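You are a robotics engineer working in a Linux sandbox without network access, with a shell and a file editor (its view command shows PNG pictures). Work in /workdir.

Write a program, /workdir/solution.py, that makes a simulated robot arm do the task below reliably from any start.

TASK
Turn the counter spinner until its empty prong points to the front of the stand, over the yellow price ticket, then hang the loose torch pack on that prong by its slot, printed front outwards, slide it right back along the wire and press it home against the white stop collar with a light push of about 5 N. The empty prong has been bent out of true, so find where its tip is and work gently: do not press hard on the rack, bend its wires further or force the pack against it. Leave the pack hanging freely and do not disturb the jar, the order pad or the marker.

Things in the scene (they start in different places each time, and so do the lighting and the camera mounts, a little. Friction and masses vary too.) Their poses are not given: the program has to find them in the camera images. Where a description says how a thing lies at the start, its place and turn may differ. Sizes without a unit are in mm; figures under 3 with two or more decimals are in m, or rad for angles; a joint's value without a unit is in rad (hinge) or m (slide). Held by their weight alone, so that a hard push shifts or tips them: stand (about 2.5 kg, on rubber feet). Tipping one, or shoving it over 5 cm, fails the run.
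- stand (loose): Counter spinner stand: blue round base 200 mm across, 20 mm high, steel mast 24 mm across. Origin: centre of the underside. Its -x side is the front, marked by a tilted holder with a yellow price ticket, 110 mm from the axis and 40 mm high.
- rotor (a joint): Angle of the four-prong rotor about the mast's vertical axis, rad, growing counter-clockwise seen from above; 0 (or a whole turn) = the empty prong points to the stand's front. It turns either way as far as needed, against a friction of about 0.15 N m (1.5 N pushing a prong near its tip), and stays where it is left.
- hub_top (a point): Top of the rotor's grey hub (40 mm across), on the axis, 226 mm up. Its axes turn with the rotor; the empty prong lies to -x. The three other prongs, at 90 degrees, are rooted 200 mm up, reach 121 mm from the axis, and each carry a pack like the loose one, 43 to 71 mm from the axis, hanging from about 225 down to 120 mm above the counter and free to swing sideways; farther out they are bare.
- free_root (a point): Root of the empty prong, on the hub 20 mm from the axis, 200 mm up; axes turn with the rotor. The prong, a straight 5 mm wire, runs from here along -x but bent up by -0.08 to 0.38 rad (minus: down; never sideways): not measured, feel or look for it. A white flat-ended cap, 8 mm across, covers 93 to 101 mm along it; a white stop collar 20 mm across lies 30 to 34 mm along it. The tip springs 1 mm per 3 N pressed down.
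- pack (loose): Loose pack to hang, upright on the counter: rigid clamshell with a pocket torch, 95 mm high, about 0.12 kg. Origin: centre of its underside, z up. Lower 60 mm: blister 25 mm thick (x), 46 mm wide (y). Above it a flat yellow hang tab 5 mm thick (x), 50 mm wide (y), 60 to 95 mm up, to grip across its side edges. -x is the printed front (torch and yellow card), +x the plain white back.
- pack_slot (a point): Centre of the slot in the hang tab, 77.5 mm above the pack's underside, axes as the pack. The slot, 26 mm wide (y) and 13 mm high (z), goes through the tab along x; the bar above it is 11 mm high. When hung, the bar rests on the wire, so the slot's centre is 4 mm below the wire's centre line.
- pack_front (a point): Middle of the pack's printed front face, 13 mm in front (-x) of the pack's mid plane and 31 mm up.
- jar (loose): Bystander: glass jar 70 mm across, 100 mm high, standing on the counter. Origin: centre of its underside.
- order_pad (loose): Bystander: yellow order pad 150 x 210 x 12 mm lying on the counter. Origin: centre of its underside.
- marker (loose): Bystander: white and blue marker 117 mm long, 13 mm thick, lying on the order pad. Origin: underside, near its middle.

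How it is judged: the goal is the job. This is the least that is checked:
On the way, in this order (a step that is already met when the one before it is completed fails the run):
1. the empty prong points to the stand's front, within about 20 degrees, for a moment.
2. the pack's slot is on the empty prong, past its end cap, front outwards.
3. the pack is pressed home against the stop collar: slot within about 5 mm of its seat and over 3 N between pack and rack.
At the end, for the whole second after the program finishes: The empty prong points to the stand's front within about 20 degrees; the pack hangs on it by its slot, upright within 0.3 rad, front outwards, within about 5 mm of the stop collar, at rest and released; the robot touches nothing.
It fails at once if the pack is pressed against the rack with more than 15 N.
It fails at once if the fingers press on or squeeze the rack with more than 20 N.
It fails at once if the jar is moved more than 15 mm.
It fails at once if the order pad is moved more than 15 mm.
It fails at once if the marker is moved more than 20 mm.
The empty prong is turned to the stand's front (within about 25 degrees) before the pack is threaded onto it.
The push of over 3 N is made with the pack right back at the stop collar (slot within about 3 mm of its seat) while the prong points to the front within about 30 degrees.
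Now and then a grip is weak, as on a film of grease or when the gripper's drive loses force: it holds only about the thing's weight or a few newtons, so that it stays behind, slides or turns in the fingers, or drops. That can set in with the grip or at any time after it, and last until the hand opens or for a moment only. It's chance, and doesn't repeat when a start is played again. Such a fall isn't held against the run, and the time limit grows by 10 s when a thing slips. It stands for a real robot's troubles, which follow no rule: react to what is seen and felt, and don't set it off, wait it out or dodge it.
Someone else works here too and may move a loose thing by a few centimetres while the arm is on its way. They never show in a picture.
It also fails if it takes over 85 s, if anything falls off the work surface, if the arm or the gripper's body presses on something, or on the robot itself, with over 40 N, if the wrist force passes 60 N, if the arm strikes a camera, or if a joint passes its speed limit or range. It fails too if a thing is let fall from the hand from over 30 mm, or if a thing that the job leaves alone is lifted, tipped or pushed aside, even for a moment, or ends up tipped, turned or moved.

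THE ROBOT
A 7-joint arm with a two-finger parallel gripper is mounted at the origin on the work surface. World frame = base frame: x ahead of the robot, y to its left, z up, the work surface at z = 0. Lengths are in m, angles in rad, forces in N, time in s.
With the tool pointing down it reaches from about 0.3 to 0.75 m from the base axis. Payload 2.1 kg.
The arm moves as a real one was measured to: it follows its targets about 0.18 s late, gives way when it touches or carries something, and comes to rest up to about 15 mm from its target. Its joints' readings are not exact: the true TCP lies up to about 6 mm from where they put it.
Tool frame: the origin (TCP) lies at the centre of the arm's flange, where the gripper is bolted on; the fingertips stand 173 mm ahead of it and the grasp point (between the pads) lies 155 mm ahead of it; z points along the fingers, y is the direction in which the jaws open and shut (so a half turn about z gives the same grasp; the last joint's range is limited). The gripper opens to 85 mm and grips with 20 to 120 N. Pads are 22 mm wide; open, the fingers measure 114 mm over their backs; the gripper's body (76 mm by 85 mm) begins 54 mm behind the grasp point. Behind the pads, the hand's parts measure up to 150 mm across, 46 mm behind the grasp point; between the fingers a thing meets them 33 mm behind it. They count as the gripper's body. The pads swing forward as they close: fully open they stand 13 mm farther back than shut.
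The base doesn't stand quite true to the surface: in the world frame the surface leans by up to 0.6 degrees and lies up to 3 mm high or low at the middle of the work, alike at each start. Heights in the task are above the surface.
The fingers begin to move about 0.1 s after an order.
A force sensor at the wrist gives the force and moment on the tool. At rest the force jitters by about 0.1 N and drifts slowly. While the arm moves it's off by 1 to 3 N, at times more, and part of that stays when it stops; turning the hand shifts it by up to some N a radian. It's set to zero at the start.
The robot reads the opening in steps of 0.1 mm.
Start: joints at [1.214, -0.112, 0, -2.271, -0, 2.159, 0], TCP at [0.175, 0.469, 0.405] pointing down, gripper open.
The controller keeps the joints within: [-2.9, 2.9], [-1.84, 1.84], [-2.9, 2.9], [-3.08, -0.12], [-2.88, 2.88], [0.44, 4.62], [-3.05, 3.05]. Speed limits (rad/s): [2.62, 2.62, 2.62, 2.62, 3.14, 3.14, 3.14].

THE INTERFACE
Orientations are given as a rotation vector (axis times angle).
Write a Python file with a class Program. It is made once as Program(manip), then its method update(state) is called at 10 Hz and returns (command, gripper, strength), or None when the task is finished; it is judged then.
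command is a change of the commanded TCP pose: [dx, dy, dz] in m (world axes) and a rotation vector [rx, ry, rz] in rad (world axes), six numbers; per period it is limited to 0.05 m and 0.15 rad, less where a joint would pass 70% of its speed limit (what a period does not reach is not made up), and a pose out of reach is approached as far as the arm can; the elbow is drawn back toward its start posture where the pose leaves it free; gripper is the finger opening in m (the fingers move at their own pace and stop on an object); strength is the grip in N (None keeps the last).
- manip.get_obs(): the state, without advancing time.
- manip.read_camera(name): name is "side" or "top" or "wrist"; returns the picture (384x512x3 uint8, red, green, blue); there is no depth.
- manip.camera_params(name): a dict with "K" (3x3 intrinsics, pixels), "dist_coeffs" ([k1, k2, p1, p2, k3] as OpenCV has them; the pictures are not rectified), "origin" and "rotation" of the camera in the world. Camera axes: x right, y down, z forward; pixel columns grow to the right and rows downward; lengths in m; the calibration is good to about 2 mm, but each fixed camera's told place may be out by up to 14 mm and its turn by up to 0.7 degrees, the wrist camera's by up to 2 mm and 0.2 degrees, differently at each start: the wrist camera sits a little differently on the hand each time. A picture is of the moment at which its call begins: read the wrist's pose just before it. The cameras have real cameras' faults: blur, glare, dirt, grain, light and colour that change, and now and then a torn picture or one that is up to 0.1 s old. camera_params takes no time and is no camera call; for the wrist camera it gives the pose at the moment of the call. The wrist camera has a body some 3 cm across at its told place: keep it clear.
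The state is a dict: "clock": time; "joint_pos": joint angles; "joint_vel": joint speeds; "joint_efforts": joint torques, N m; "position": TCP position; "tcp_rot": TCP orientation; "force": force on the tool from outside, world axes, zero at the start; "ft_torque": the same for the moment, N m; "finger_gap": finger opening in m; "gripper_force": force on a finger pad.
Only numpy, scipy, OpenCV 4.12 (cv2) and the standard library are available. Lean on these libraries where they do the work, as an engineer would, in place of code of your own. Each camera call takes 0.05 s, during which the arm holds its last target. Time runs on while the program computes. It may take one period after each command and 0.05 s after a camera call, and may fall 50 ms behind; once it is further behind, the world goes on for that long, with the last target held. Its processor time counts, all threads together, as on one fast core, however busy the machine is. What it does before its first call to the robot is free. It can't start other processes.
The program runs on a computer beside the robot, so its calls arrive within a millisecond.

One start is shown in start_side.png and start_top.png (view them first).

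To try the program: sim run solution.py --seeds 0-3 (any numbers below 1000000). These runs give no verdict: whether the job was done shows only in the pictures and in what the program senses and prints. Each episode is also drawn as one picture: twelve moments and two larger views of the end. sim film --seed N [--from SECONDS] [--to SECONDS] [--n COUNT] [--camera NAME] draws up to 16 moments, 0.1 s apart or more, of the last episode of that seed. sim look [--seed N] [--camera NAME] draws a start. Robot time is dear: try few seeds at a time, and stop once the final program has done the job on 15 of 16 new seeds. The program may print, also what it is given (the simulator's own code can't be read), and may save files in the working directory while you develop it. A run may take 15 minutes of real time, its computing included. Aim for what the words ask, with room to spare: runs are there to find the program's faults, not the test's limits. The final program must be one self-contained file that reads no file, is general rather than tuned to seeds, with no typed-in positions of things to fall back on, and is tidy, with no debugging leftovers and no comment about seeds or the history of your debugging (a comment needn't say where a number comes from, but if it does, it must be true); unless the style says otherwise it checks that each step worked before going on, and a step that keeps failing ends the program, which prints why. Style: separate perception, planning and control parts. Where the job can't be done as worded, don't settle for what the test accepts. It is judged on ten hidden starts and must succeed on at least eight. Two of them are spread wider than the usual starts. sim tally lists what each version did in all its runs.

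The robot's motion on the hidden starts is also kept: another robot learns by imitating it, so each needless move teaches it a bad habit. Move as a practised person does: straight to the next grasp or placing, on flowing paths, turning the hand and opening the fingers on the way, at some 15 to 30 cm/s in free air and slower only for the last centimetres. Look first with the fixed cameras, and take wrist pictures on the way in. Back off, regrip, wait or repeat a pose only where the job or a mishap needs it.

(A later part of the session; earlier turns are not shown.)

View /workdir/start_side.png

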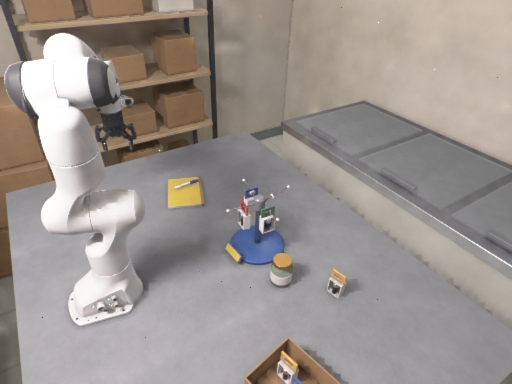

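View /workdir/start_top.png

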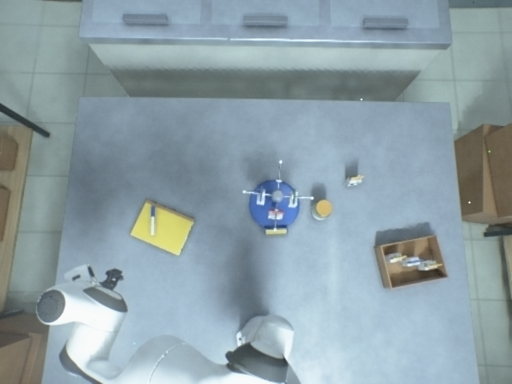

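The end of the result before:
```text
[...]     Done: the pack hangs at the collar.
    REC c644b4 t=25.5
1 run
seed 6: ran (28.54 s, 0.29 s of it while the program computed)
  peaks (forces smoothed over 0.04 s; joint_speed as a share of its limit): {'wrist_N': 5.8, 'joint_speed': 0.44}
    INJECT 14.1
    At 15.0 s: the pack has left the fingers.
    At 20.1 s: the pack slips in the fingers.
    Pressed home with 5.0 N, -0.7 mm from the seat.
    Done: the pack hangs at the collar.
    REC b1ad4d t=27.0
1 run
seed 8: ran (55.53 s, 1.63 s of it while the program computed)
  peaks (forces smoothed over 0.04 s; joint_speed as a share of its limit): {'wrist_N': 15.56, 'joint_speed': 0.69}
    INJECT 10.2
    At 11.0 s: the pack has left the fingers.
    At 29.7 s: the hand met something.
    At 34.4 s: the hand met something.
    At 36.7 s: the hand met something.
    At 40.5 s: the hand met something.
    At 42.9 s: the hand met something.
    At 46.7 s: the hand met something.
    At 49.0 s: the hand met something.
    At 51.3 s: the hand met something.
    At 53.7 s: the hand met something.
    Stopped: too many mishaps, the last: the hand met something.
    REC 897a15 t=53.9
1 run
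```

```bash
cd /workdir && export OMP_NUM_THREADS=1 OPENBLAS_NUM_THREADS=1; tail -3 last.txt; python3 show.py 8 10 35 2 | sed 's/tip.*pk/pk/' | cut -c1-190; ls -t pics | head -4
```

```bash
cd /workdir && export OMP_NUM_THREADS=1 OPENBLAS_NUM_THREADS=1; python3 show.py 4 8.7 15 1 | sed 's/tip.*pk/pk/' | cut -c1-190; echo; python3 show.py 6 14 25 1 | sed 's/tip.*pk/pk/' | cut -c1-190
```

```text
    REC 897a15 t=53.9
seed 8 drawn, picture: /workdir/pics/film_38_8.png
1 run
10.12 carry/follow [505 -91 225] 0.33 e [-19.7 14.4 3.1] F [0.4 0.6 -0.4] g49.1 pk [0.5 0.7 150.8] [0.00 -0.01 0.00] (11, 0) 8.0 slot[-49.2 -351.3 14.9] c19
10.43 carry/follow [471 -14 225] 0.27 e [-17.5 11.0 -0.4] F [-0.5 1.2 -0.4] g50.6 pk [0.5 0.8 150.7] [0.00 -0.01 -0.00] (13, 0) 9.0 slot[-71.9 -266.6 19.8] c22
10.72 carry/follow [446 43 224] 0.23 e [-14.4 8.6 -1.7] F [0.4 0.0 0.2] g50.7 pk [0.5 0.8 150.7] [0.00 -0.01 -0.00] (13, 2) 9.0 slot[-94.5 -185.5 19.1] c26
11.03 give_wa [450 49 225] 0.24 e [0.0 0.0 0.0] F [-0.1 0.6 -0.7] g22.4 pk [0.5 0.8 150.7] [0.00 -0.01 -0.00] (13, 4) 9.0 slot[-113.7 -122.9 14.5] c26
11.22 recover/open_ha/pause [450 49 225] 0.24 e [7.6 -16.4 1.0] F [-0.6 2.4 -0.1] g0.0 pk [0.5 0.8 150.7] [0.00 -0.01 -0.00] (13, 4) 9.0 slot[-118.3 -105.4 13.1] c1
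11.43 recover/open_ha/pause [450 49 225] 0.24 e [1.5 -1.0 0.3] F [-0.1 0.4 0.2] g28.3 pk [0.5 0.8 150.7] [0.00 -0.01 -0.00] (13, 4) 9.0 slot[-115.0 -121.7 14.1] c2
11.62 recover/open_ha/pause [450 49 225] 0.24 e [-0.6 2.4 1.9] F [-0.1 0.6 -0.7] g58.1 pk [0.5 0.8 150.7] [0.00 -0.01 -0.00] (13, 4) 9.0 slot[-113.4 -125.3 12.6] c2
12.00 recover/find_pa/move/fo [450 49 230] 0.24 e [-0.3 -0.0 2.5] F [-0.1 0.5 0.2] g70.0 pk [508.1 -138.6 31.6] [0.00 0.00 0.00] (0, 0) 0.0  c112
12.30 recover/find_pa/move/fo [451 49 269] 0.24 e [-1.5 0.3 8.7] F [-0.5 0.9 -0.6] g70.0 pk [508.1 -138.6 31.6] [0.00 0.00 0.00] (0, 0) 0.0  c19
12.60 recover/find_pa/move/fo [456 54 289] 0.24 e [-3.4 0.5 9.1] F [-0.2 0.0 -0.5] g70.0 pk [508.1 -138.6 31.6] [0.00 0.00 0.00] (0, 0) 0.0  c18
12.90 recover/find_pa/move/fo [469 67 302] 0.24 e [1.9 2.9 2.1] F [0.5 0.3 -0.8] g70.0 pk [508.1 -138.6 31.6] [0.00 0.00 0.00] (0, 0) 0.0  c17
13.20 recover/find_pa/move/fo [473 70 305] 0.24 e [1.3 1.1 1.6] F [-0.3 1.0 -0.8] g70.0 pk [508.1 -138.6 31.6] [0.00 0.00 0.00] (0, 0) 0.0  c19
13.64 stand_p/pause [473 70 305] 0.24 e [-2.5 -0.0 1.2] F [0.0 0.4 0.2] g70.0 pk [504.8 -141.1 25.7] [-0.03 0.14 0.36] (2, 0) 0.0  c37
13.94 stand_p/follow [474 64 304] 0.20 e [-2.5 -0.1 1.0] F [-0.0 0.7 -0.1] g70.0 pk [504.6 -140.9 25.9] [-0.02 0.15 0.36] (4, 0) 0.0  c80
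14.24 stand_p/follow [480 25 299] -0.00 e [1.4 -6.1 -0.5] F [0.4 1.6 0.2] g70.0 pk [504.6 -140.8 26.3] [-0.02 0.14 0.36] (6, 0) 0.0  c37
14.49 stand_p/follow [486 -17 293] -0.23 e [5.1 -8.4 -2.1] F [-0.2 0.9 -0.1] g70.0 pk [504.6 -140.8 26.3] [-0.02 0.14 0.36] (6, 1) 0.0  c41
14.79 stand_p/follow [494 -65 287] -0.48 e [4.5 -7.2 -0.4] F [-0.0 3.3 -0.7] g70.0 pk [504.6 -140.8 26.3] [-0.02 0.14 0.36] (6, 3) 0.0  c39
15.09 stand_p/follow [500 -116 281] -0.86 e [3.9 -9.7 0.3] F [1.4 2.5 0.1] g70.0 pk [511.7 -146.3 29.8] [0.07 0.08 0.01] (3, 0) 0.0  c16
15.39 stand_p/follow [505 -155 267] -1.15 e [3.8 -21.7 0.0] F [-0.1 2.4 -0.6] g70.0 pk [510.5 -145.5 30.6] [0.08 0.10 0.01] (5, 0) 0.0  c18
15.69 stand_p/follow [506 -164 230] -1.21 e [6.2 -23.1 -11.9] F [1.6 1.8 1.9] g70.0 pk [510.3 -145.3 30.7] [0.08 0.10 0.01] (6, 1) 0.0  c17
15.99 stand_p/follow [507 -162 182] -1.29 e [9.3 -7.5 -22.8] F [0.4 -0.2 -0.4] g70.0 pk [506.4 -142.9 36.1] [0.10 0.17 0.01] (3, 0) 0.0  c16
16.29 stand_p/follow [505 -159 128] -1.32 e [6.3 0.4 -17.9] F [-0.8 0.4 0.6] g70.0 pk [505.1 -144.6 34.5] [0.10 0.18 0.01] (5, 0) 0.0  c17
16.59 stand_p/follow [504 -149 99] -1.33 e [3.7 1.1 1.7] F [-0.2 -1.0 0.3] g70.0 pk [505.2 -144.4 33.8] [0.10 0.18 0.01] (7, 0) 0.0  c16
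16.89 stand_p/follow [504 -137 82] -1.39 e [-3.4 -2.4 2.7] F [0.8 1.4 0.4] g70.0 pk [505.1 -142.8 28.8] [0.07 0.24 0.02] (2, 0) 0.0  c16
17.19 stand_p/follow [502 -121 71] -1.41 e [-0.1 4.1 -1.3] F [0.5 0.4 0.8] g70.0 pk [505.1 -142.8 28.8] [0.07 0.24 0.02] (2, 2) 0.0  c40
17.49 stand_p/follow [501 -117 64] -1.40 e [-4.4 0.9 1.7] F [1.0 -0.5 -0.6] g70.0 pk [505.5 -143.2 24.8] [-0.07 0.21 0.00] (2, 1) 0.0  c17
17.79 stand_p/follow [499 -106 57] -1.40 e [-2.4 4.3 5.6] F [1.0 0.7 0.3] g70.0 pk [505.5 -141.3 26.1] [-0.17 0.18 -0.01] (3, 0) 0.0  c17
18.09 stand_p/follow [497 -96 47] -1.40 e [-6.4 1.6 -3.2] F [0.8 1.0 1.2] g70.0 pk [505.4 -141.1 26.2] [-0.17 0.18 -0.01] (4, 1) 0.0  c37
18.34 stand_p/arrive/pause [497 -94 45] -1.40 e [-2.8 -2.1 -0.3] F [-0.4 1.1 0.1] g70.0 pk [505.4 -141.1 26.2] [-0.17 0.18 -0.01] (4, 1) 0.0  c2
18.54 stand_p/close_h/pause [497 -94 45] -1.40 e [0.6 -1.9 2.0] F [0.3 1.0 0.2] g70.0 pk [505.4 -141.1 26.2] [-0.17 0.18 -0.01] (4, 1) 0.0  c2
18.74 stand_p/close_h/pause [497 -94 45] -1.40 e [1.6 0.0 1.9] F [0.2 0.8 0.1] g57.0 pk [505.4 -141.1 26.2] [-0.17 0.18 -0.01] (4, 1) 0.0  c2
18.94 stand_p/close_h/pause [497 -94 45] -1.40 e [0.6 -1.5 0.6] F [0.5 1.1 0.2] g26.8 pk [505.4 -141.1 26.2] [-0.17 0.18 -0.01] (4, 1) 0.0  c2
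19.14 stand_p/follow [497 -94 49] -1.40 e [1.6 -1.7 0.5] F [0.4 0.7 0.7] g25.2 pk [505.4 -141.1 26.2] [-0.17 0.18 -0.01] (4, 1) 0.0  c3
19.34 stand_p/follow [497 -95 72] -1.40 e [2.3 -0.9 2.0] F [0.6 0.8 -1.0] g25.2 pk [505.4 -141.1 26.2] [-0.17 0.18 -0.01] (4, 1) 0.0  c3
19.54 stand_p/follow [496 -96 87] -1.37 e [0.9 1.2 11.1] F [1.5 1.0 -1.8] g25.2 pk [505.4 -141.1 26.2] [-0.17 0.18 -0.01] (4, 1) 0.0  c3
19.74 stand_p/follow [494 -101 90] -1.32 e [-1.6 5.3 10.4] F [0.1 0.8 -0.3] g25.2 pk [505.4 -141.1 26.2] [-0.17 0.18 -0.01] (4, 1) 0.0  c2
19.94 stand_p/follow [492 -105 90] -1.25 e [-4.5 8.6 4.8] F [0.4 0.5 -0.6] g25.2 pk [505.4 -141.1 26.2] [-0.17 0.18 -0.01] (4, 1) 0.0  c2
20.14 stand_p/follow [490 -110 90] -1.19 e [-7.7 3.8 4.5] F [0.4 1.9 -0.4] g25.2 pk [505.4 -141.1 26.2] [-0.17 0.18 -0.01] (4, 1) 0.0  c3
20.34 stand_p/follow [488 -115 90] -1.13 e [-6.9 2.5 3.7] F [1.1 0.2 -0.2] g25.2 pk [505.4 -141.1 26.2] [-0.17 0.18 -0.01] (4, 1) 0.0  c2
20.54 stand_p/follow [487 -120 89] -1.06 e [-2.6 3.4 2.7] F [-0.6 1.6 -0.9] g25.2 pk [505.4 -141.1 26.2] [-0.17 0.18 -0.01] (4, 1) 0.0  c2
20.74 stand_p/follow [485 -123 82] -1.03 e [1.6 2.2 3.3] F [-0.4 1.4 -1.3] g25.2 pk [505.4 -141.1 26.2] [-0.17 0.18 -0.01] (4, 1) 0.0  c2
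20.94 stand_p/follow [485 -124 68] -1.01 e [4.9 -0.5 2.5] F [0.5 1.7 -0.7] g25.2 pk [505.4 -141.1 26.2] [-0.17 0.18 -0.01] (4, 1) 0.0  c2
21.14 stand_p/follow [485 -124 53] -1.01 e [8.1 0.4 3.9] F [0.1 0.9 -1.6] g25.2 pk [505.4 -141.1 26.2] [-0.17 0.18 -0.01] (4, 1) 0.0  c2
21.34 stand_p/follow [485 -124 46] -1.01 e [8.0 -0.6 4.9] F [-0.6 2.1 -1.6] g25.2 pk [505.4 -141.1 26.2] [-0.17 0.18 -0.01] (4, 1) 0.0  c2
21.54 stand_p/follow [485 -124 44] -1.01 e [5.7 0.3 6.4] F [0.1 1.1 -1.4] g25.2 pk [505.4 -141.1 26.2] [-0.17 0.18 -0.01] (4, 1) 0.0  c2
21.74 stand_p/pause [485 -124 44] -1.01 e [5.0 0.7 6.4] F [0.0 1.2 -1.1] g25.2 pk [505.4 -141.1 26.2] [-0.17 0.18 -0.01] (4, 1) 0.0  c2
21.94 stand_p [485 -124 42] -1.01 e [4.9 0.6 6.4] F [-0.2 0.7 -0.9] g25.2 pk [505.4 -141.1 26.2] [-0.17 0.18 -0.01] (4, 1) 0.0  c2
22.14 stand_p [485 -124 39] -1.01 e [4.7 -0.3 5.5] F [-0.0 0.7 -1.2] g25.2 pk [505.4 -141.1 26.2] [-0.17 0.18 -0.01] (4, 1) 0.0  c2
22.34 stand_p [485 -124 36] -1.01 e [4.5 -0.9 3.4] F [-0.1 0.9 -0.4] g25.2 pk [505.4 -141.1 26.2] [-0.17 0.18 -0.01] (4, 1) 0.0  c2
22.54 stand_p [485 -124 33] -1.01 e [2.1 -0.5 0.8] F [-0.4 1.6 1.1] g25.2 pk [505.4 -141.1 26.2] [-0.17 0.18 -0.01] (4, 1) 0.0  c2
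22.74 stand_p/open_ha/pause [483 -123 36] -1.04 e [-1.1 0.4 0.3] F [-0.1 1.7 4.0] g25.2 pk [505.4 -141.1 26.2] [-0.17 0.18 -0.01] (4, 1) 0.0  c2
22.94 stand_p/open_ha/pause [483 -123 36] -1.04 e [5.2 -0.8 4.4] F [1.0 1.2 -0.1] g53.3 pk [505.4 -141.1 26.2] [-0.17 0.18 -0.01] (4, 1) 0.0  c2
23.14 stand_p/move/follow [482 -122 38] -1.04 e [3.8 2.2 2.1] F [0.2 1.2 0.1] g70.0 pk [495.1 -143.1 77.5] [0.00 0.00 0.00] (0, 0) 0.0  c2
23.34 stand_p/move/follow [475 -109 56] -1.04 e [1.3 1.4 2.7] F [0.3 0.4 -1.0] g70.0 pk [495.1 -143.1 77.5] [0.00 0.00 0.00] (0, 0) 0.0  c2
23.54 stand_p/move/follow [466 -94 84] -1.04 e [-3.6 2.3 10.4] F [0.1 -0.5 -1.1] g70.0 pk [495.1 -143.1 77.5] [0.00 0.00 0.00] (0, 0) 0.0  c2
23.74 stand_p/move/follow [469 -98 113] -1.04 e [-8.2 2.1 14.6] F [0.7 2.7 -1.0] g70.0 pk [495.1 -143.1 77.5] [0.00 0.00 0.00] (0, 0) 0.0  c2
23.94 stand_p/move/follow [479 -116 148] -1.04 e [-3.8 -2.9 12.6] F [-0.2 1.8 -0.5] g70.0 pk [495.1 -143.1 77.5] [0.00 0.00 0.00] (0, 0) 0.0  c2
24.14 stand_p/move/follow [488 -131 177] -1.04 e [3.8 -9.3 16.0] F [-0.6 0.7 0.3] g70.0 pk [495.1 -143.1 77.5] [0.00 0.00 0.00] (0, 0) 0.0  c2
24.34 stand_p/move/follow [492 -139 191] -1.04 e [12.4 -8.9 22.0] F [-0.5 1.2 -0.2] g70.0 pk [495.1 -143.1 77.5] [0.00 0.00 0.00] (0, 0) 0.0  c2
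24.54 stand_p/move/follow [494 -142 198] -1.04 e [13.6 -4.0 9.3] F [-0.1 0.3 -0.1] g70.0 pk [495.1 -143.1 77.5] [0.00 0.00 0.00] (0, 0) 0.0  c2
24.74 stand_p/move/follow [495 -143 200] -1.04 e [6.7 2.9 -8.4] F [-0.4 -0.3 -0.4] g70.0 pk [495.1 -143.1 77.5] [0.00 0.00 0.00] (0, 0) 0.0  c2
25.19 stand_p/find_pa/move/fo [495 -143 227] -1.04 e [2.4 0.3 6.7] F [0.3 1.0 -0.4] g70.0 pk [493.9 -144.7 86.3] [0.00 0.00 0.00] (0, 0) 0.0  c13
25.49 stand_p/find_pa/move/fo [496 -144 278] -1.04 e [-0.1 -0.4 12.2] F [1.2 2.1 -2.0] g70.0 pk [493.9 -144.7 86.3] [0.00 0.00 0.00] (0, 0) 0.0  c11
25.79 stand_p/find_pa/move/fo [506 -162 299] -1.04 e [-0.1 -3.6 2.8] F [0.0 1.0 0.8] g70.0 pk [493.9 -144.7 86.3] [0.00 0.00 0.00] (0, 0) 0.0  c13
26.09 stand_p/find_pa/move/fo [510 -169 305] -1.04 e [3.0 -1.5 -5.2] F [-0.3 1.2 0.5] g70.0 pk [493.9 -144.7 86.3] [0.00 0.00 0.00] (0, 0) 0.0  c12
26.52 stand_p/pause [510 -169 305] -1.04 e [3.3 -2.7 0.3] F [0.8 1.5 0.2] g70.0 pk [492.0 -141.0 25.8] [0.11 -0.01 0.59] (1, 0) 0.0  c128
26.82 stand_p/pause [510 -169 305] -1.04 e [3.2 -3.0 0.3] F [0.6 1.1 -0.1] g70.0 pk [492.2 -150.9 27.1] [0.10 0.07 0.02] (2, 0) 0.0  c39
27.12 stand_p/follow [509 -168 300] -1.05 e [3.4 -2.4 0.3] F [0.3 1.0 -0.0] g70.0 pk [492.0 -150.9 26.6] [0.12 0.08 0.00] (4, 0) 0.0  c59
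27.43 stand_p/follow [503 -162 267] -1.06 e [-2.6 3.5 -7.1] F [0.7 0.6 1.8] g70.0 pk [492.0 -150.9 26.6] [0.13 0.08 0.00] (6, 0) 0.0  c15
27.73 stand_p/follow [502 -162 200] -1.06 e [-10.5 9.2 -10.6] F [-0.4 0.8 1.2] g70.0 pk [491.4 -151.4 27.5] [0.12 0.08 0.01] (7, 0) 0.0  c16
28.02 stand_p/follow [500 -164 149] -1.04 e [-1.0 1.3 -9.7] F [-1.0 2.7 0.3] g70.0 pk [485.7 -155.1 30.5] [0.06 0.11 -0.00] (2, 0) 0.0  c39
28.32 stand_p/follow [500 -168 103] -1.02 e [2.5 1.4 -2.7] F [1.3 -0.4 0.1] g70.0 pk [485.3 -156.0 30.3] [0.05 0.12 -0.00] (3, 1) 0.0  c39
28.62 stand_p/follow [501 -174 83] -1.02 e [5.7 -3.2 1.7] F [0.4 1.3 -0.2] g70.0 pk [485.3 -156.0 30.3] [0.05 0.12 -0.00] (3, 3) 0.0  c41
28.93 stand_p/follow [504 -182 67] -1.02 e [1.9 -0.3 3.4] F [1.4 0.9 -0.3] g70.0 pk [485.3 -156.0 30.3] [0.05 0.12 -0.00] (3, 5) 0.0  c43
29.23 stand_p/follow [506 -192 53] -1.02 e [2.1 -1.1 2.5] F [0.0 1.6 -0.3] g70.0 pk [485.3 -156.0 30.3] [0.05 0.12 -0.00] (3, 7) 0.0  c36
29.52 stand_p/follow [505 -205 47] -1.11 e [-3.5 -0.6 -7.1] F [0.2 1.8 8.4] g70.0 pk [488.3 -198.9 29.1] [-0.03 -0.07 -0.40] (2, 0) 0.0  c34
29.77 give_wa [514 -199 67] -1.09 e [1.5 4.6 -0.3] F [0.8 0.8 6.7] g70.0 pk [488.3 -198.9 29.1] [-0.03 -0.07 -0.40] (2, 1) 0.0  c2
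30.12 recover/find_pa/move/fo [512 -190 83] -1.09 e [5.4 -2.7 6.7] F [0.4 1.2 0.2] g70.0 pk [488.3 -198.9 29.1] [-0.03 -0.07 -0.40] (2, 1) 0.0  c12
30.43 recover/find_pa/move/fo [509 -174 135] -1.09 e [-1.8 5.5 16.4] F [-0.4 0.6 -1.3] g70.0 pk [488.3 -198.9 29.1] [-0.03 -0.07 -0.40] (2, 1) 0.0  c12
30.73 recover/find_pa/move/fo [509 -174 212] -1.09 e [-5.7 -1.0 22.2] F [1.5 2.7 -2.1] g70.0 pk [488.3 -198.9 29.1] [-0.03 -0.07 -0.40] (2, 1) 0.0  c12
31.02 recover/find_pa/move/fo [508 -179 276] -1.09 e [6.7 0.9 37.6] F [-0.4 1.3 -2.1] g70.0 pk [488.3 -198.9 29.1] [-0.03 -0.07 -0.40] (2, 1) 0.0  c12
31.32 recover/find_pa/move/fo [504 -209 299] -1.09 e [5.0 -4.4 20.6] F [1.2 -0.9 -0.1] g70.0 pk [488.3 -198.9 29.1] [-0.03 -0.07 -0.40] (2, 1) 0.0  c14
31.62 recover/find_pa/move/fo [502 -223 304] -1.09 e [5.8 -1.7 -10.3] F [0.9 1.4 0.4] g70.0 pk [488.3 -198.9 29.1] [-0.03 -0.07 -0.40] (2, 1) 0.0  c12
32.07 pick/follow [502 -223 301] -1.05 e [4.5 -3.0 0.9] F [0.5 0.8 -0.1] g70.0 pk [496.5 -148.8 81.0] [-0.00 -0.00 -0.00] (1, 0) 0.0  c144
32.37 pick/follow [501 -207 276] -0.81 e [3.8 0.5 -6.4] F [0.6 -0.0 1.1] g70.0 pk [496.5 -148.8 81.1] [-0.00 -0.01 0.00] (3, 0) 0.0  c18
32.57 pick/follow [500 -192 251] -0.56 e [3.7 4.0 -12.5] F [0.8 1.7 -0.5] g70.0 pk [496.5 -148.8 81.1] [-0.00 -0.01 0.00] (3, 0) 0.0  c3
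32.87 pick/follow [498 -175 223] -0.29 e [4.5 7.6 -10.8] F [1.1 0.6 -0.8] g70.0 pk [496.6 -148.5 81.3] [-0.00 -0.01 0.00] (5, 0) 0.0  c19
33.17 pick/follow [497 -157 194] -0.03 e [5.7 12.0 -11.2] F [0.3 0.8 0.1] g70.0 pk [496.4 -147.7 81.6] [-0.01 -0.01 0.00] (7, 0) 0.0  c21
33.47 pick/follow [496 -147 146] 0.11 e [4.7 14.2 -14.8] F [0.2 0.7 1.6] g70.0 pk [496.4 -147.2 81.7] [-0.01 -0.01 0.00] (9, 0) -0.5  c20
33.77 pick/follow [496 -147 114] 0.11 e [1.5 10.8 -10.2] F [-0.5 0.1 -0.2] g70.0 pk [496.3 -146.5 81.6] [-0.01 -0.01 0.00] (11, 0) -1.0  c20
34.07 pick/follow [496 -146 91] 0.12 e [1.6 9.4 -3.3] F [-0.2 0.3 -0.1] g70.0 pk [496.1 -146.1 81.3] [-0.01 -0.01 0.01] (13, 0) -1.6  c19
34.37 give_wa [498 -154 116] 0.08 e [-0.0 0.0 0.0] F [-1.8 2.2 14.1] g70.0 pk [496.6 -145.9 81.4] [-0.01 -0.00 0.01] (15, 0) -2.4  c19
34.75 recover/find_pa/move/fo [498 -154 121] 0.08 e [8.2 8.0 -0.7] F [-0.1 0.7 0.9] g70.0 pk [496.0 -146.3 80.3] [-0.00 -0.00 -0.00] (1, 0) 0.3  c127
film_38_8.png
film_37_6.png
film_36_4.png
film_35_13.png
```

```text
8.75 pick/hold/close_h/pause [492 -176 79] -0.73 e [-0.1 -0.3 2.5] F [0.5 0.6 -0.3] g57.0 pk [492.1 -175.7 78.7] [-0.01 -0.01 -0.24] (15, 0) -6.0  c2
8.85 pick/hold/close_h/pause [492 -176 79] -0.73 e [-0.7 -0.4 1.6] F [0.3 0.5 -0.7] g49.1 pk [492.1 -175.7 78.7] [-0.01 -0.01 -0.24] (15, 0) -6.0  c2
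9.00 carry/follow [492 -176 87] -0.73 e [-0.6 -0.4 1.6] F [0.6 0.2 -1.2] g49.1 pk [-0.5 0.1 149.0] [0.00 0.01 -0.00] (1, 0) 3.4 slot[48.2 -290.6 -116.1] c21
9.15 carry/follow [492 -176 108] -0.72 e [-0.4 0.2 4.8] F [0.5 0.5 -0.1] g50.6 pk [-0.6 0.0 148.9] [0.00 0.01 -0.00] (2, 0) 3.9 slot[48.0 -291.2 -115.8] c23
9.30 carry/follow [492 -176 138] -0.68 e [-0.5 0.4 10.9] F [0.9 0.5 -1.2] g50.7 pk [-0.6 0.0 148.9] [0.00 0.01 -0.00] (2, 1) 3.9 slot[47.5 -291.3 -108.3] c19
9.45 carry/follow [492 -175 170] -0.62 e [-0.4 -0.9 16.3] F [0.3 0.7 -1.4] g50.7 pk [-0.6 0.0 148.9] [0.00 0.01 -0.00] (2, 2) 3.9 slot[45.6 -290.0 -89.5] c28
9.60 carry/follow [487 -168 193] -0.58 e [-2.2 -0.9 17.2] F [-0.0 0.9 -0.6] g50.7 pk [-0.6 0.0 148.9] [0.00 0.01 -0.00] (2, 3) 3.9 slot[44.8 -289.6 -59.5] c27
9.75 carry/follow [477 -154 205] -0.54 e [-5.6 1.7 11.4] F [1.5 -0.4 1.9] g50.7 pk [-0.6 0.0 148.9] [0.00 0.01 -0.00] (2, 4) 3.9 slot[43.1 -288.8 -25.1] c27
9.90 give_wa [491 -166 194] -0.58 e [0.0 0.0 0.0] F [-1.6 -0.9 1.2] g50.7 pk [-0.6 0.0 148.9] [0.00 0.01 -0.00] (2, 5) 3.9 slot[35.1 -281.9 0.7] c23
10.10 recover/put_dow/follow [491 -163 194] -0.58 e [3.4 -10.1 -14.0] F [-0.2 1.8 0.4] g50.7 pk [-0.6 0.0 148.9] [0.00 0.01 -0.00] (2, 7) 3.9 slot[28.9 -272.5 14.2] c49
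10.25 recover/put_dow/follow [493 -151 194] -0.58 e [4.5 -2.4 -7.1] F [0.2 0.9 -0.3] g44.8 pk [-0.6 0.0 148.9] [0.00 0.01 -0.00] (2, 8) 3.9 slot[29.7 -278.6 7.3] c21
10.40 give_wa [490 -163 195] -0.58 e [0.0 0.0 0.0] F [-0.0 -0.1 -0.2] g22.4 pk [-0.6 0.0 148.9] [0.00 0.01 -0.00] (2, 9) 3.9 slot[33.4 -278.7 1.0] c20
10.50 recover/open_ha/pause [490 -163 195] -0.58 e [-2.4 -6.7 2.5] F [-0.1 0.9 -1.0] g7.4 pk [-0.6 0.0 148.9] [0.00 0.01 -0.00] (2, 9) 3.9 slot[34.9 -271.7 -1.4] c2
10.60 recover/open_ha/pause [490 -163 195] -0.58 e [-3.0 -8.9 2.7] F [0.7 1.3 -0.5] g0.0 pk [-0.6 0.0 148.9] [0.00 0.01 -0.00] (2, 9) 3.9 slot[35.2 -269.4 -1.6] c2
10.70 recover/open_ha/pause [490 -163 195] -0.58 e [-1.7 -4.8 2.7] F [0.5 0.4 -0.2] g13.3 pk [-0.6 0.0 148.9] [0.00 0.01 -0.00] (2, 9) 3.9 slot[34.6 -273.7 -1.6] c2
10.80 recover/open_ha/pause [490 -163 195] -0.58 e [-0.1 0.1 2.7] F [0.6 -0.5 0.0] g28.3 pk [-0.6 0.0 148.9] [0.00 0.01 -0.00] (2, 9) 3.9 slot[33.8 -278.9 -1.7] c2
10.90 recover/open_ha/pause [490 -163 195] -0.58 e [0.8 2.9 2.7] F [-0.4 0.4 0.2] g43.2 pk [-0.6 0.0 148.9] [0.00 0.01 -0.00] (2, 9) 3.9 slot[33.4 -281.7 -1.7] c2
11.00 recover/open_ha/pause [490 -163 195] -0.58 e [0.7 2.6 2.7] F [0.6 0.7 0.1] g58.1 pk [-0.6 0.0 148.9] [0.00 0.01 -0.00] (2, 9) 3.9 slot[33.4 -281.4 -1.7] c2
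11.10 recover/open_ha/pause [490 -163 195] -0.58 e [-0.1 0.3 2.6] F [0.1 1.0 -0.0] g69.8 pk [-0.6 0.0 148.9] [0.00 0.01 -0.00] (2, 9) 3.9 slot[33.8 -279.0 -1.6] c2
11.38 recover/find_pa/move/fo [490 -163 200] -0.58 e [-0.8 -1.7 2.9] F [-0.3 0.9 0.2] g70.0 pk [492.7 -177.3 78.2] [0.00 0.00 0.00] (0, 0) 0.0  c106
11.53 recover/find_pa/move/fo [490 -163 218] -0.58 e [-0.4 -0.5 5.1] F [0.2 0.8 -1.0] g70.0 pk [492.7 -177.3 78.2] [0.00 0.00 0.00] (0, 0) 0.0  c11
11.68 recover/find_pa/move/fo [490 -163 244] -0.58 e [-0.8 0.6 8.3] F [0.9 0.2 -1.4] g70.0 pk [492.7 -177.3 78.2] [0.00 0.00 0.00] (0, 0) 0.0  c12
11.82 recover/find_pa/move/fo [490 -163 272] -0.58 e [-2.0 0.4 13.8] F [0.0 0.5 -1.0] g70.0 pk [492.7 -177.3 78.2] [0.00 0.00 0.00] (0, 0) 0.0  c14
11.97 recover/find_pa/move/fo [497 -166 290] -0.58 e [-3.0 -0.6 14.7] F [2.5 0.5 -0.4] g70.0 pk [492.7 -177.3 78.2] [0.00 0.00 0.00] (0, 0) 0.0  c12
12.12 recover/find_pa/move/fo [508 -169 298] -0.58 e [-0.5 -1.6 9.2] F [-0.3 1.1 -0.3] g70.0 pk [492.7 -177.3 78.2] [0.00 0.00 0.00] (0, 0) 0.0  c15
12.28 recover/find_pa/move/fo [513 -171 303] -0.58 e [4.2 -1.6 1.7] F [0.5 1.4 0.7] g70.0 pk [492.7 -177.3 78.2] [0.00 0.00 0.00] (0, 0) 0.0  c17
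12.43 recover/find_pa/move/fo [516 -172 305] -0.58 e [5.5 -0.9 -1.3] F [-0.3 0.3 0.1] g70.0 pk [492.7 -177.3 78.2] [0.00 0.00 0.00] (0, 0) 0.0  c18
12.57 recover/find_pa/move/fo [517 -172 305] -0.58 e [2.9 -0.5 0.1] F [0.4 0.7 -0.0] g70.0 pk [492.7 -177.3 78.2] [0.00 0.00 0.00] (0, 0) 0.0  c17
12.86 pick/follow [516 -173 299] -0.59 e [-2.2 0.4 1.1] F [0.4 0.6 -0.1] g70.0 pk [492.7 -178.4 77.2] [-0.00 -0.00 -0.00] (1, 0) 0.0  c151
13.01 pick/follow [512 -173 281] -0.61 e [-3.0 0.9 -1.9] F [0.5 0.6 1.0] g70.0 pk [492.7 -178.4 77.4] [-0.00 -0.00 -0.00] (2, 0) 0.0  c27
13.16 pick/follow [507 -175 251] -0.64 e [-3.2 1.8 -6.2] F [1.2 0.2 0.4] g70.0 pk [492.6 -178.3 77.5] [-0.00 -0.00 -0.00] (3, 0) 0.0  c26
13.31 pick/follow [499 -177 213] -0.68 e [-3.4 2.1 -13.0] F [-0.2 1.5 2.7] g70.0 pk [492.5 -178.3 77.7] [-0.00 -0.00 -0.00] (4, 0) 0.0  c25
13.46 pick/follow [494 -178 180] -0.72 e [-5.3 2.2 -16.4] F [1.3 0.7 2.4] g70.0 pk [492.5 -178.1 77.8] [-0.00 -0.00 -0.00] (5, 0) 0.0  c20
13.61 pick/follow [493 -178 153] -0.73 e [-5.7 2.3 -12.7] F [0.4 1.7 -1.0] g70.0 pk [492.5 -177.6 77.9] [-0.00 0.00 -0.00] (6, 0) -0.2  c19
13.76 pick/follow [493 -177 130] -0.73 e [-3.3 2.1 -6.4] F [-1.2 -0.8 -0.5] g70.0 pk [492.6 -177.2 78.0] [-0.00 0.00 -0.00] (7, 0) -0.5  c21
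13.91 pick/follow [493 -177 116] -0.73 e [-1.2 0.6 -4.2] F [0.3 0.7 -0.7] g70.0 pk [492.6 -176.9 78.3] [-0.00 0.00 -0.01] (8, 0) -0.8  c21
14.06 pick/follow [493 -177 104] -0.73 e [-0.5 -1.3 -2.5] F [0.4 1.5 -0.6] g70.0 pk [492.5 -176.6 78.4] [-0.00 -0.00 -0.00] (9, 0) -1.1  c22
14.21 pick/follow [492 -176 92] -0.73 e [-0.3 -1.6 -0.8] F [0.5 0.5 0.5] g70.0 pk [492.4 -176.4 78.4] [-0.00 -0.00 -0.00] (10, 0) -1.5  c24
14.36 pick/follow [492 -176 84] -0.73 e [-0.0 -0.6 -1.7] F [0.0 0.2 0.4] g70.0 pk [492.4 -176.3 78.5] [-0.00 -0.00 -0.00] (11, 0) -1.9  c23
14.51 pick/follow [492 -176 80] -0.73 e [0.2 -0.2 -1.9] F [0.6 -0.4 1.2] g70.0 pk [492.4 -176.2 78.5] [-0.00 -0.00 -0.00] (12, 0) -2.3  c20
14.66 pick/follow [492 -176 79] -0.73 e [0.0 -0.3 0.0] F [0.7 0.5 0.4] g70.0 pk [492.3 -176.0 78.6] [-0.00 -0.00 -0.00] (13, 0) -2.7  c23
14.81 pick/arrive/pause [492 -176 79] -0.73 e [-0.1 -0.5 2.2] F [0.2 -0.1 0.0] g70.0 pk [492.3 -175.8 78.8] [-0.00 -0.00 -0.00] (14, 0) -3.1  c18
14.91 pick/hold/close_h/pause [492 -176 79] -0.73 e [-0.1 -0.3 2.5] F [0.1 0.4 -0.7] g70.0 pk [492.3 -175.8 78.8] [-0.00 -0.00 -0.00] (14, 0) -3.1  c2

14.13 press_h [495 110 209] 3.12 e [1.9 -0.1 -1.3] F [-1.5 -0.3 -0.4] g49.3 pk [0.1 -0.6 151.5] [0.01 -0.00 0.01] (35, 0) 13.7 slot[-58.6 -0.2 -4.0] c28
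14.28 press_h [499 110 208] 3.12 e [1.6 0.0 -1.0] F [-1.5 -0.2 0.5] g50.6 pk [0.1 -0.7 151.5] [0.01 -0.00 0.01] (36, 0) 13.8 slot[-51.1 -0.3 -4.5] c26
14.43 press_h [502 111 207] 3.12 e [0.8 -0.4 -1.1] F [-1.0 0.2 -0.2] g50.7 pk [0.1 -0.7 151.5] [0.01 -0.00 0.01] (36, 1) 13.8 slot[-44.8 0.1 -4.1] c23
14.58 press_h [504 111 207] 3.12 e [0.5 -0.3 -1.2] F [-0.5 -0.3 0.3] g50.7 pk [0.1 -0.7 151.5] [0.01 -0.00 0.01] (36, 2) 13.8 slot[-41.0 0.1 -3.7] c29
14.73 press_h [507 111 206] 3.12 e [-0.4 -0.2 -1.4] F [-0.7 -0.3 0.8] g50.7 pk [0.1 -0.7 151.5] [0.01 -0.00 0.01] (36, 3) 13.8 slot[-37.4 0.1 -3.4] c28
14.88 press_h [509 111 206] 3.12 e [-0.8 -0.1 -1.0] F [-0.7 -0.1 0.5] g50.7 pk [0.1 -0.7 151.5] [0.01 -0.00 0.01] (36, 4) 13.8 slot[-34.4 0.1 -3.6] c31
15.03 give_wa [509 111 207] 3.12 e [0.0 0.0 0.0] F [-0.5 -0.5 0.5] g50.7 pk [0.1 -0.7 151.5] [0.01 -0.00 0.01] (36, 5) 13.8 slot[-31.8 -0.0 -3.9] c32
15.13 recover/let_go_ [509 111 207] 3.12 e [-1.4 0.1 0.5] F [0.3 0.3 0.2] g50.7 pk [0.1 -0.7 151.5] [0.01 -0.00 0.01] (36, 5) 13.8 slot[-30.4 -0.1 -4.0] c2
15.23 recover/let_go_ [509 111 207] 3.12 e [-1.5 0.2 0.6] F [-0.3 -0.4 0.7] g50.7 pk [0.1 -0.7 151.5] [0.01 -0.00 0.01] (36, 5) 13.8 slot[-30.3 -0.2 -4.2] c2
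15.33 recover/let_go_ [509 111 207] 3.12 e [-1.5 0.2 0.6] F [-0.7 -0.4 0.3] g50.5 pk [0.1 -0.7 151.5] [0.01 -0.00 0.01] (36, 5) 13.8 slot[-30.3 -0.2 -4.1] c2
15.43 recover/let_go_ [509 111 207] 3.12 e [-1.5 0.2 0.6] F [-0.6 0.1 0.3] g51.1 pk [0.1 -0.7 151.5] [0.01 -0.00 0.01] (36, 5) 13.8 slot[-30.3 -0.2 -4.1] c2
15.53 recover/let_go_ [509 111 207] 3.12 e [-1.5 0.2 0.6] F [-0.4 -0.3 0.4] g51.7 pk [0.1 -0.7 151.5] [0.01 -0.00 0.01] (36, 5) 13.8 slot[-30.3 -0.2 -4.1] c2
15.63 recover/let_go_/open_ha [509 111 207] 3.12 e [-1.5 0.2 0.6] F [-0.4 -0.5 0.4] g52.4 pk [0.1 -0.7 151.5] [0.01 -0.00 0.01] (36, 5) 13.8 slot[-30.3 -0.2 -4.1] c2
15.73 recover/let_go_/open_ha [509 111 207] 3.12 e [-1.5 0.1 0.6] F [-0.8 -0.0 0.4] g53.0 pk [0.1 -0.7 151.5] [0.01 -0.00 0.01] (36, 5) 13.8 slot[-30.3 -0.1 -4.1] c2
15.83 recover/let_go_/open_ha [509 111 207] 3.12 e [-1.4 0.0 0.6] F [-0.6 -0.6 0.2] g63.7 pk [0.1 -0.7 151.5] [0.01 -0.00 0.01] (36, 5) 13.8 slot[-30.4 -0.0 -4.2] c1
15.98 recover/let_go_/move/fo [509 111 214] 3.12 e [-1.1 -0.0 0.9] F [-0.3 -0.2 -0.1] g64.0 pk [503.4 110.1 207.4] [-0.00 0.03 -0.01] (1, 0) 99.9  c26
16.13 recover/let_go_/move/fo [509 111 234] 3.12 e [-0.9 -0.0 3.7] F [-0.9 -0.4 0.1] g64.0 pk [503.5 110.1 207.7] [-0.00 0.05 -0.01] (2, 0) 99.7  c26
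16.28 recover/let_go_/move/fo [509 111 254] 3.12 e [-0.4 -0.1 10.3] F [-0.8 -1.2 -1.7] g64.0 pk [503.6 110.1 207.7] [-0.00 0.04 -0.01] (3, 0) 99.7  c25
16.43 recover/let_go_/move/fo [509 111 264] 3.12 e [-1.1 -0.7 12.9] F [0.1 0.3 -0.9] g64.0 pk [503.6 110.0 207.7] [-0.00 0.04 -0.01] (4, 0) 99.7  c26
16.58 recover/let_go_/move/fo [509 111 269] 3.12 e [-1.4 -1.0 7.6] F [0.2 0.1 -0.3] g64.0 pk [503.7 109.9 207.7] [-0.00 0.03 -0.01] (5, 0) 99.7  c25
16.73 recover/let_go_/move/fo [509 111 272] 3.12 e [-0.7 -0.7 1.8] F [-0.1 -0.6 0.2] g64.0 pk [503.9 109.7 207.6] [-0.00 0.03 -0.01] (6, 0) 99.9  c26
16.88 regrip_/follow [505 110 270] 3.12 e [-0.2 -0.4 0.2] F [-0.9 -0.3 0.5] g64.0 pk [503.9 109.6 207.2] [-0.00 0.02 -0.01] (7, 0) 100.1  c29
17.03 regrip_/follow [504 110 257] 3.11 e [-1.6 -0.6 -0.2] F [-0.3 -0.7 0.0] g64.0 pk [503.9 109.6 207.1] [-0.00 0.02 -0.01] (8, 0) 100.3  c26
17.18 regrip_/follow [505 110 244] 3.11 e [-3.2 -0.8 -3.0] F [-0.9 0.2 1.2] g64.0 pk [503.9 109.6 207.1] [-0.00 0.02 -0.01] (9, 0) 100.6  c27
17.33 regrip_/follow [504 110 232] 3.12 e [-1.7 -0.6 -5.3] F [-1.4 0.5 -0.1] g64.0 pk [503.9 109.7 207.2] [-0.00 0.02 -0.01] (10, 0) 100.8  c26
17.48 regrip_/follow [504 110 220] 3.12 e [-0.5 -0.3 -4.5] F [0.4 -0.0 -0.1] g64.0 pk [503.7 109.8 207.1] [-0.00 0.03 -0.01] (11, 0) 101.1  c29
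17.63 regrip_/follow [504 110 212] 3.11 e [-0.1 -0.0 -3.0] F [-1.1 -0.1 -0.1] g64.0 pk [503.7 109.9 207.3] [-0.00 0.03 -0.01] (12, 0) 101.2  c27
17.78 regrip_/follow [504 110 208] 3.11 e [0.2 0.3 -1.6] F [-0.0 0.1 0.4] g64.0 pk [503.7 109.9 207.5] [-0.00 0.03 -0.01] (13, 0) 101.2  c27
17.93 regrip_/follow [504 110 208] 3.11 e [0.0 0.4 0.5] F [-0.5 -0.9 -0.2] g64.0 pk [503.7 110.0 207.6] [-0.00 0.03 -0.01] (14, 0) 101.2  c24
18.03 regrip_/hold/close_h/pa [504 110 208] 3.11 e [-0.1 0.6 1.3] F [-0.7 0.0 -0.3] g64.0 pk [503.7 110.0 207.6] [-0.00 0.03 -0.01] (14, 0) 101.2  c2
18.13 regrip_/hold/close_h/pa [504 110 208] 3.11 e [0.0 0.6 1.6] F [-0.3 -0.2 0.5] g64.0 pk [503.7 110.0 207.6] [-0.00 0.03 -0.01] (14, 0) 101.2  c2
18.23 regrip_/hold/close_h/pa [504 110 208] 3.11 e [0.0 0.4 1.4] F [-0.5 1.4 0.7] g50.8 pk [503.7 110.0 207.6] [-0.00 0.03 -0.01] (14, 0) 101.2  c1
18.33 regrip_/hold/close_h/pa [504 110 208] 3.11 e [-0.1 0.3 0.8] F [-0.5 -0.5 0.1] g48.9 pk [503.7 110.0 207.6] [-0.00 0.03 -0.01] (14, 0) 101.2  c2
18.48 regrip_/pause [504 110 208] 3.11 e [-0.1 0.3 0.8] F [-0.4 -0.2 -0.1] g48.9 pk [0.5 -0.7 151.7] [0.00 0.00 -0.01] (1, 0) 2.9 slot[-37.0 -1.1 -5.1] c15
18.63 regrip_/pause [504 110 208] 3.11 e [-0.1 0.3 0.8] F [-0.3 -0.3 0.1] g48.9 pk [0.5 -0.7 151.8] [0.00 -0.00 -0.01] (2, 0) 2.7 slot[-37.0 -1.1 -5.2] c15
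18.78 regrip_/pause [504 110 208] 3.11 e [-0.1 0.3 0.8] F [-0.2 -0.1 -0.1] g48.9 pk [0.5 -0.7 151.9] [0.00 -0.00 -0.01] (3, 0) 2.7 slot[-37.0 -1.1 -5.2] c16
18.93 press_h [506 111 207] 3.11 e [-0.1 0.3 0.8] F [-0.5 -0.5 -0.3] g48.9 pk [0.5 -0.7 151.8] [0.00 0.00 -0.01] (4, 0) 2.7 slot[-36.9 -1.1 -5.0] c24
19.08 press_h [508 111 206] 3.11 e [0.8 0.6 0.5] F [-0.8 -0.6 -0.4] g49.5 pk [0.5 -0.7 151.8] [0.00 -0.00 -0.01] (5, 0) 2.5 slot[-36.9 -1.1 -5.0] c23
19.23 press_h [510 111 205] 3.11 e [2.1 0.6 -0.0] F [-1.7 -0.2 -0.8] g49.5 pk [0.5 -0.7 151.7] [0.00 -0.00 -0.01] (6, 0) 2.4 slot[-36.1 -0.6 -4.8] c24
19.38 press_h [511 111 205] 3.11 e [2.6 0.5 -0.6] F [-2.2 -0.3 0.3] g49.5 pk [0.6 -0.7 151.7] [0.00 -0.00 -0.01] (7, 0) 2.3 slot[-34.9 -0.6 -4.6] c26
19.53 press_h [512 111 205] 3.11 e [2.9 0.6 -1.1] F [-2.8 -0.1 0.6] g49.5 pk [0.7 -0.7 151.6] [0.00 -0.00 -0.01] (8, 0) 2.3 slot[-33.5 -0.6 -4.5] c15
19.68 press_h [514 111 205] 3.11 e [3.3 0.5 -1.4] F [-2.2 -0.3 0.9] g49.5 pk [0.7 -0.7 151.6] [0.00 -0.00 -0.01] (8, 1) 2.3 slot[-32.5 -0.6 -4.4] c15
19.83 press_h [515 111 204] 3.11 e [2.8 0.6 -1.4] F [-2.5 -0.4 0.7] g49.5 pk [3.2 -0.7 151.2] [0.00 -0.03 -0.00] (2, 0) 2.4 slot[-33.2 -0.6 -4.2] c22
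19.98 press_h [516 111 204] 3.11 e [2.6 0.6 -1.4] F [-2.9 0.1 1.1] g49.5 pk [3.2 -0.7 151.2] [0.00 -0.03 -0.00] (2, 1) 2.4 slot[-31.6 -0.6 -4.1] c17
20.13 give_wa [507 110 208] 3.11 e [0.0 0.0 0.0] F [-4.2 -0.2 1.4] g48.9 pk [7.0 -0.7 151.2] [0.00 -0.05 -0.00] (2, 0) 2.5 slot[-34.7 -0.5 -4.7] c21
20.23 recover/let_go_ [507 110 208] 3.11 e [0.1 -0.0 0.0] F [-3.3 -0.4 1.9] g48.9 pk [7.0 -0.7 151.2] [0.00 -0.05 -0.00] (2, 0) 2.5 slot[-34.8 -0.5 -4.7] c2
20.33 recover/let_go_ [507 110 208] 3.11 e [-2.9 -0.3 0.8] F [-0.4 -0.2 -1.3] g48.9 pk [7.0 -0.7 151.2] [0.00 -0.05 -0.00] (2, 0) 2.5 slot[-35.3 -0.3 -4.5] c2
20.43 recover/let_go_ [507 110 208] 3.11 e [-5.0 -0.7 1.3] F [-0.6 -0.0 0.5] g50.5 pk [7.0 -0.7 151.2] [0.00 -0.05 -0.00] (2, 0) 2.5 slot[-35.5 -0.0 -4.2] c2
20.53 recover/let_go_ [507 110 208] 3.11 e [-4.8 -0.8 0.5] F [-1.0 -0.1 0.6] g51.1 pk [7.0 -0.7 151.2] [0.00 -0.05 -0.00] (2, 0) 2.5 slot[-35.9 0.1 -3.5] c2
20.63 recover/let_go_ [507 110 208] 3.11 e [-3.9 -0.8 -0.6] F [-0.9 -0.3 0.6] g51.7 pk [7.0 -0.7 151.2] [0.00 -0.05 -0.00] (2, 0) 2.5 slot[-37.0 0.0 -2.6] c2
20.73 recover/let_go_/open_ha [507 110 208] 3.11 e [-3.1 -0.7 -1.5] F [-0.6 0.1 0.6] g52.4 pk [7.0 -0.7 151.2] [0.00 -0.05 -0.00] (2, 0) 2.5 slot[-38.0 -0.1 -1.9] c2
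20.83 recover/let_go_/open_ha [507 110 208] 3.11 e [-2.6 -0.6 -1.8] F [-0.5 -0.2 0.6] g53.0 pk [7.0 -0.7 151.2] [0.00 -0.05 -0.00] (2, 0) 2.5 slot[-38.5 -0.2 -1.7] c2
20.93 recover/let_go_/open_ha [507 110 208] 3.11 e [-1.9 -0.4 -1.2] F [-0.5 -0.2 0.4] g63.7 pk [7.0 -0.7 151.2] [0.00 -0.05 -0.00] (2, 0) 2.5 slot[-39.1 -0.3 -2.4] c2
21.08 recover/let_go_/move/fo [507 110 215] 3.11 e [-0.8 -0.2 -0.2] F [-0.7 -0.3 -0.1] g64.0 pk [504.7 109.9 207.4] [0.00 0.02 -0.00] (1, 0) 99.9  c31
21.23 recover/let_go_/move/fo [507 110 235] 3.11 e [-0.7 -0.2 2.7] F [-0.6 -0.2 -0.4] g64.0 pk [504.6 109.9 207.4] [-0.00 0.03 -0.00] (2, 0) 99.9  c27
21.38 recover/let_go_/move/fo [507 110 256] 3.11 e [-0.5 -0.4 9.3] F [0.1 0.3 -0.8] g64.0 pk [504.6 109.9 207.4] [-0.00 0.02 -0.00] (3, 0) 99.8  c23
21.53 recover/let_go_/move/fo [507 110 266] 3.11 e [-1.3 -0.9 12.4] F [-0.4 0.2 -0.5] g64.0 pk [504.7 109.8 207.4] [0.00 0.03 -0.00] (4, 0) 99.7  c23
21.68 recover/let_go_/move/fo [507 110 272] 3.11 e [-1.6 -1.1 7.5] F [-0.3 0.6 0.2] g64.0 pk [504.9 109.6 207.4] [0.00 0.03 -0.00] (5, 0) 99.7  c27
21.83 recover/let_go_/move/fo [507 110 275] 3.11 e [-1.0 -0.8 1.3] F [0.2 0.5 1.2] g64.0 pk [505.1 109.4 207.3] [0.00 0.02 -0.01] (6, 0) 99.9  c27
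21.98 regrip_/follow [505 109 270] 3.11 e [-0.3 -0.5 -0.4] F [-0.2 0.0 0.2] g64.0 pk [505.1 109.3 207.2] [0.00 0.02 -0.01] (7, 0) 100.2  c28
22.13 regrip_/follow [506 109 254] 3.12 e [-0.8 -0.5 -1.7] F [-0.9 0.3 0.8] g64.0 pk [505.1 109.3 207.1] [0.00 0.02 -0.01] (8, 0) 100.5  c27
22.28 regrip_/follow [506 109 242] 3.12 e [-1.9 -0.2 -5.9] F [-1.0 -0.3 1.0] g64.0 pk [505.1 109.3 207.3] [0.00 0.03 -0.01] (9, 0) 100.7  c28
22.43 regrip_/follow [505 109 229] 3.12 e [-0.7 0.0 -6.7] F [-0.7 -0.0 0.4] g64.0 pk [505.1 109.4 207.1] [0.00 0.01 -0.01] (10, 0) 101.1  c26
22.58 regrip_/follow [505 109 218] 3.12 e [-0.6 0.1 -3.8] F [-0.4 -0.2 0.0] g64.0 pk [505.0 109.5 207.2] [0.00 0.03 -0.00] (11, 0) 101.2  c26
22.73 regrip_/follow [505 110 211] 3.12 e [-0.9 0.0 -2.1] F [-0.6 0.5 0.3] g64.0 pk [504.9 109.6 207.5] [0.00 0.03 -0.00] (12, 0) 101.2  c24
22.88 regrip_/follow [505 110 208] 3.12 e [-0.1 0.4 -0.9] F [-0.6 0.8 0.3] g64.0 pk [504.7 109.7 207.3] [0.00 0.02 -0.00] (13, 0) 101.1  c26
23.03 regrip_/follow [505 110 208] 3.12 e [-0.1 0.6 0.8] F [-0.6 -0.7 0.4] g64.0 pk [504.8 109.8 207.7] [0.00 0.04 -0.00] (14, 0) 101.1  c24
23.13 regrip_/hold/close_h/pa [505 110 208] 3.12 e [0.0 0.4 1.3] F [-1.3 -0.5 -0.6] g64.0 pk [504.8 109.8 207.7] [0.00 0.04 -0.00] (14, 0) 101.1  c2
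23.23 regrip_/hold/close_h/pa [505 110 208] 3.12 e [0.3 0.4 2.0] F [-0.5 -0.4 -0.1] g64.0 pk [504.8 109.8 207.7] [0.00 0.04 -0.00] (14, 0) 101.1  c2
23.33 regrip_/hold/close_h/pa [505 110 208] 3.12 e [0.3 0.3 2.0] F [-0.5 1.4 1.3] g50.8 pk [504.8 109.8 207.7] [0.00 0.04 -0.00] (14, 0) 101.1  c2
23.43 regrip_/hold/close_h/pa [505 110 208] 3.12 e [0.2 0.2 1.5] F [-1.0 -0.2 0.9] g49.1 pk [504.8 109.8 207.7] [0.00 0.04 -0.00] (14, 0) 101.1  c1
23.58 regrip_/pause [505 110 208] 3.12 e [0.2 0.2 1.5] F [-0.6 -0.4 1.1] g49.1 pk [0.7 -0.8 151.8] [-0.00 -0.02 0.01] (1, 0) 2.9 slot[-36.3 -1.3 -5.6] c15
23.73 regrip_/pause [505 110 208] 3.12 e [0.1 0.2 1.4] F [-1.2 -0.5 0.5] g49.1 pk [0.7 -0.8 151.7] [-0.00 -0.02 0.01] (2, 0) 2.8 slot[-36.3 -1.3 -5.5] c17
23.88 regrip_/pause [505 110 208] 3.12 e [0.1 0.2 1.3] F [-0.9 -0.3 0.0] g49.1 pk [0.7 -0.8 151.7] [-0.00 -0.02 0.01] (3, 0) 2.6 slot[-36.3 -1.3 -5.3] c15
24.03 press_h [507 111 207] 3.13 e [0.1 0.2 1.3] F [-0.9 -0.3 0.1] g49.1 pk [0.7 -0.8 151.7] [-0.00 -0.02 0.01] (4, 0) 2.3 slot[-36.2 -1.3 -5.3] c25
24.18 press_h [510 111 206] 3.13 e [1.1 0.3 0.8] F [-0.8 -0.9 -1.7] g49.1 pk [0.7 -0.8 151.7] [-0.00 -0.02 0.01] (5, 0) 2.2 slot[-36.3 -1.0 -5.0] c25
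24.33 press_h [511 111 205] 3.13 e [3.1 -0.3 0.1] F [-2.7 -0.9 0.3] g49.1 pk [0.7 -0.8 151.7] [-0.00 -0.02 0.01] (6, 0) 2.3 slot[-36.0 0.3 -5.2] c24
24.48 press_h [512 111 205] 3.13 e [5.1 -0.2 -0.8] F [-3.4 -0.4 0.2] g49.1 pk [0.8 -0.7 151.8] [-0.00 -0.02 0.01] (7, 0) 2.1 slot[-35.9 0.2 -5.2] c16
24.63 press_h [512 111 205] 3.13 e [6.4 -0.3 -1.2] F [-6.0 -0.1 1.8] g49.1 pk [0.8 -0.7 151.8] [-0.00 -0.02 0.01] (8, 0) 1.9 slot[-35.8 0.2 -5.2] c16
24.78 press_h [512 111 205] 3.13 e [7.2 -0.3 -1.4] F [-6.3 -0.7 2.0] g49.1 pk [0.8 -0.7 151.8] [-0.00 -0.02 0.01] (9, 0) 1.8 slot[-35.8 0.2 -5.2] c16
24.93 press_h [512 111 205] 3.13 e [7.1 -0.3 -1.4] F [-5.6 -0.7 1.8] g49.1 pk [0.8 -0.7 151.8] [-0.00 -0.02 0.01] (10, 0) 1.4 slot[-35.8 0.2 -5.2] c16
```

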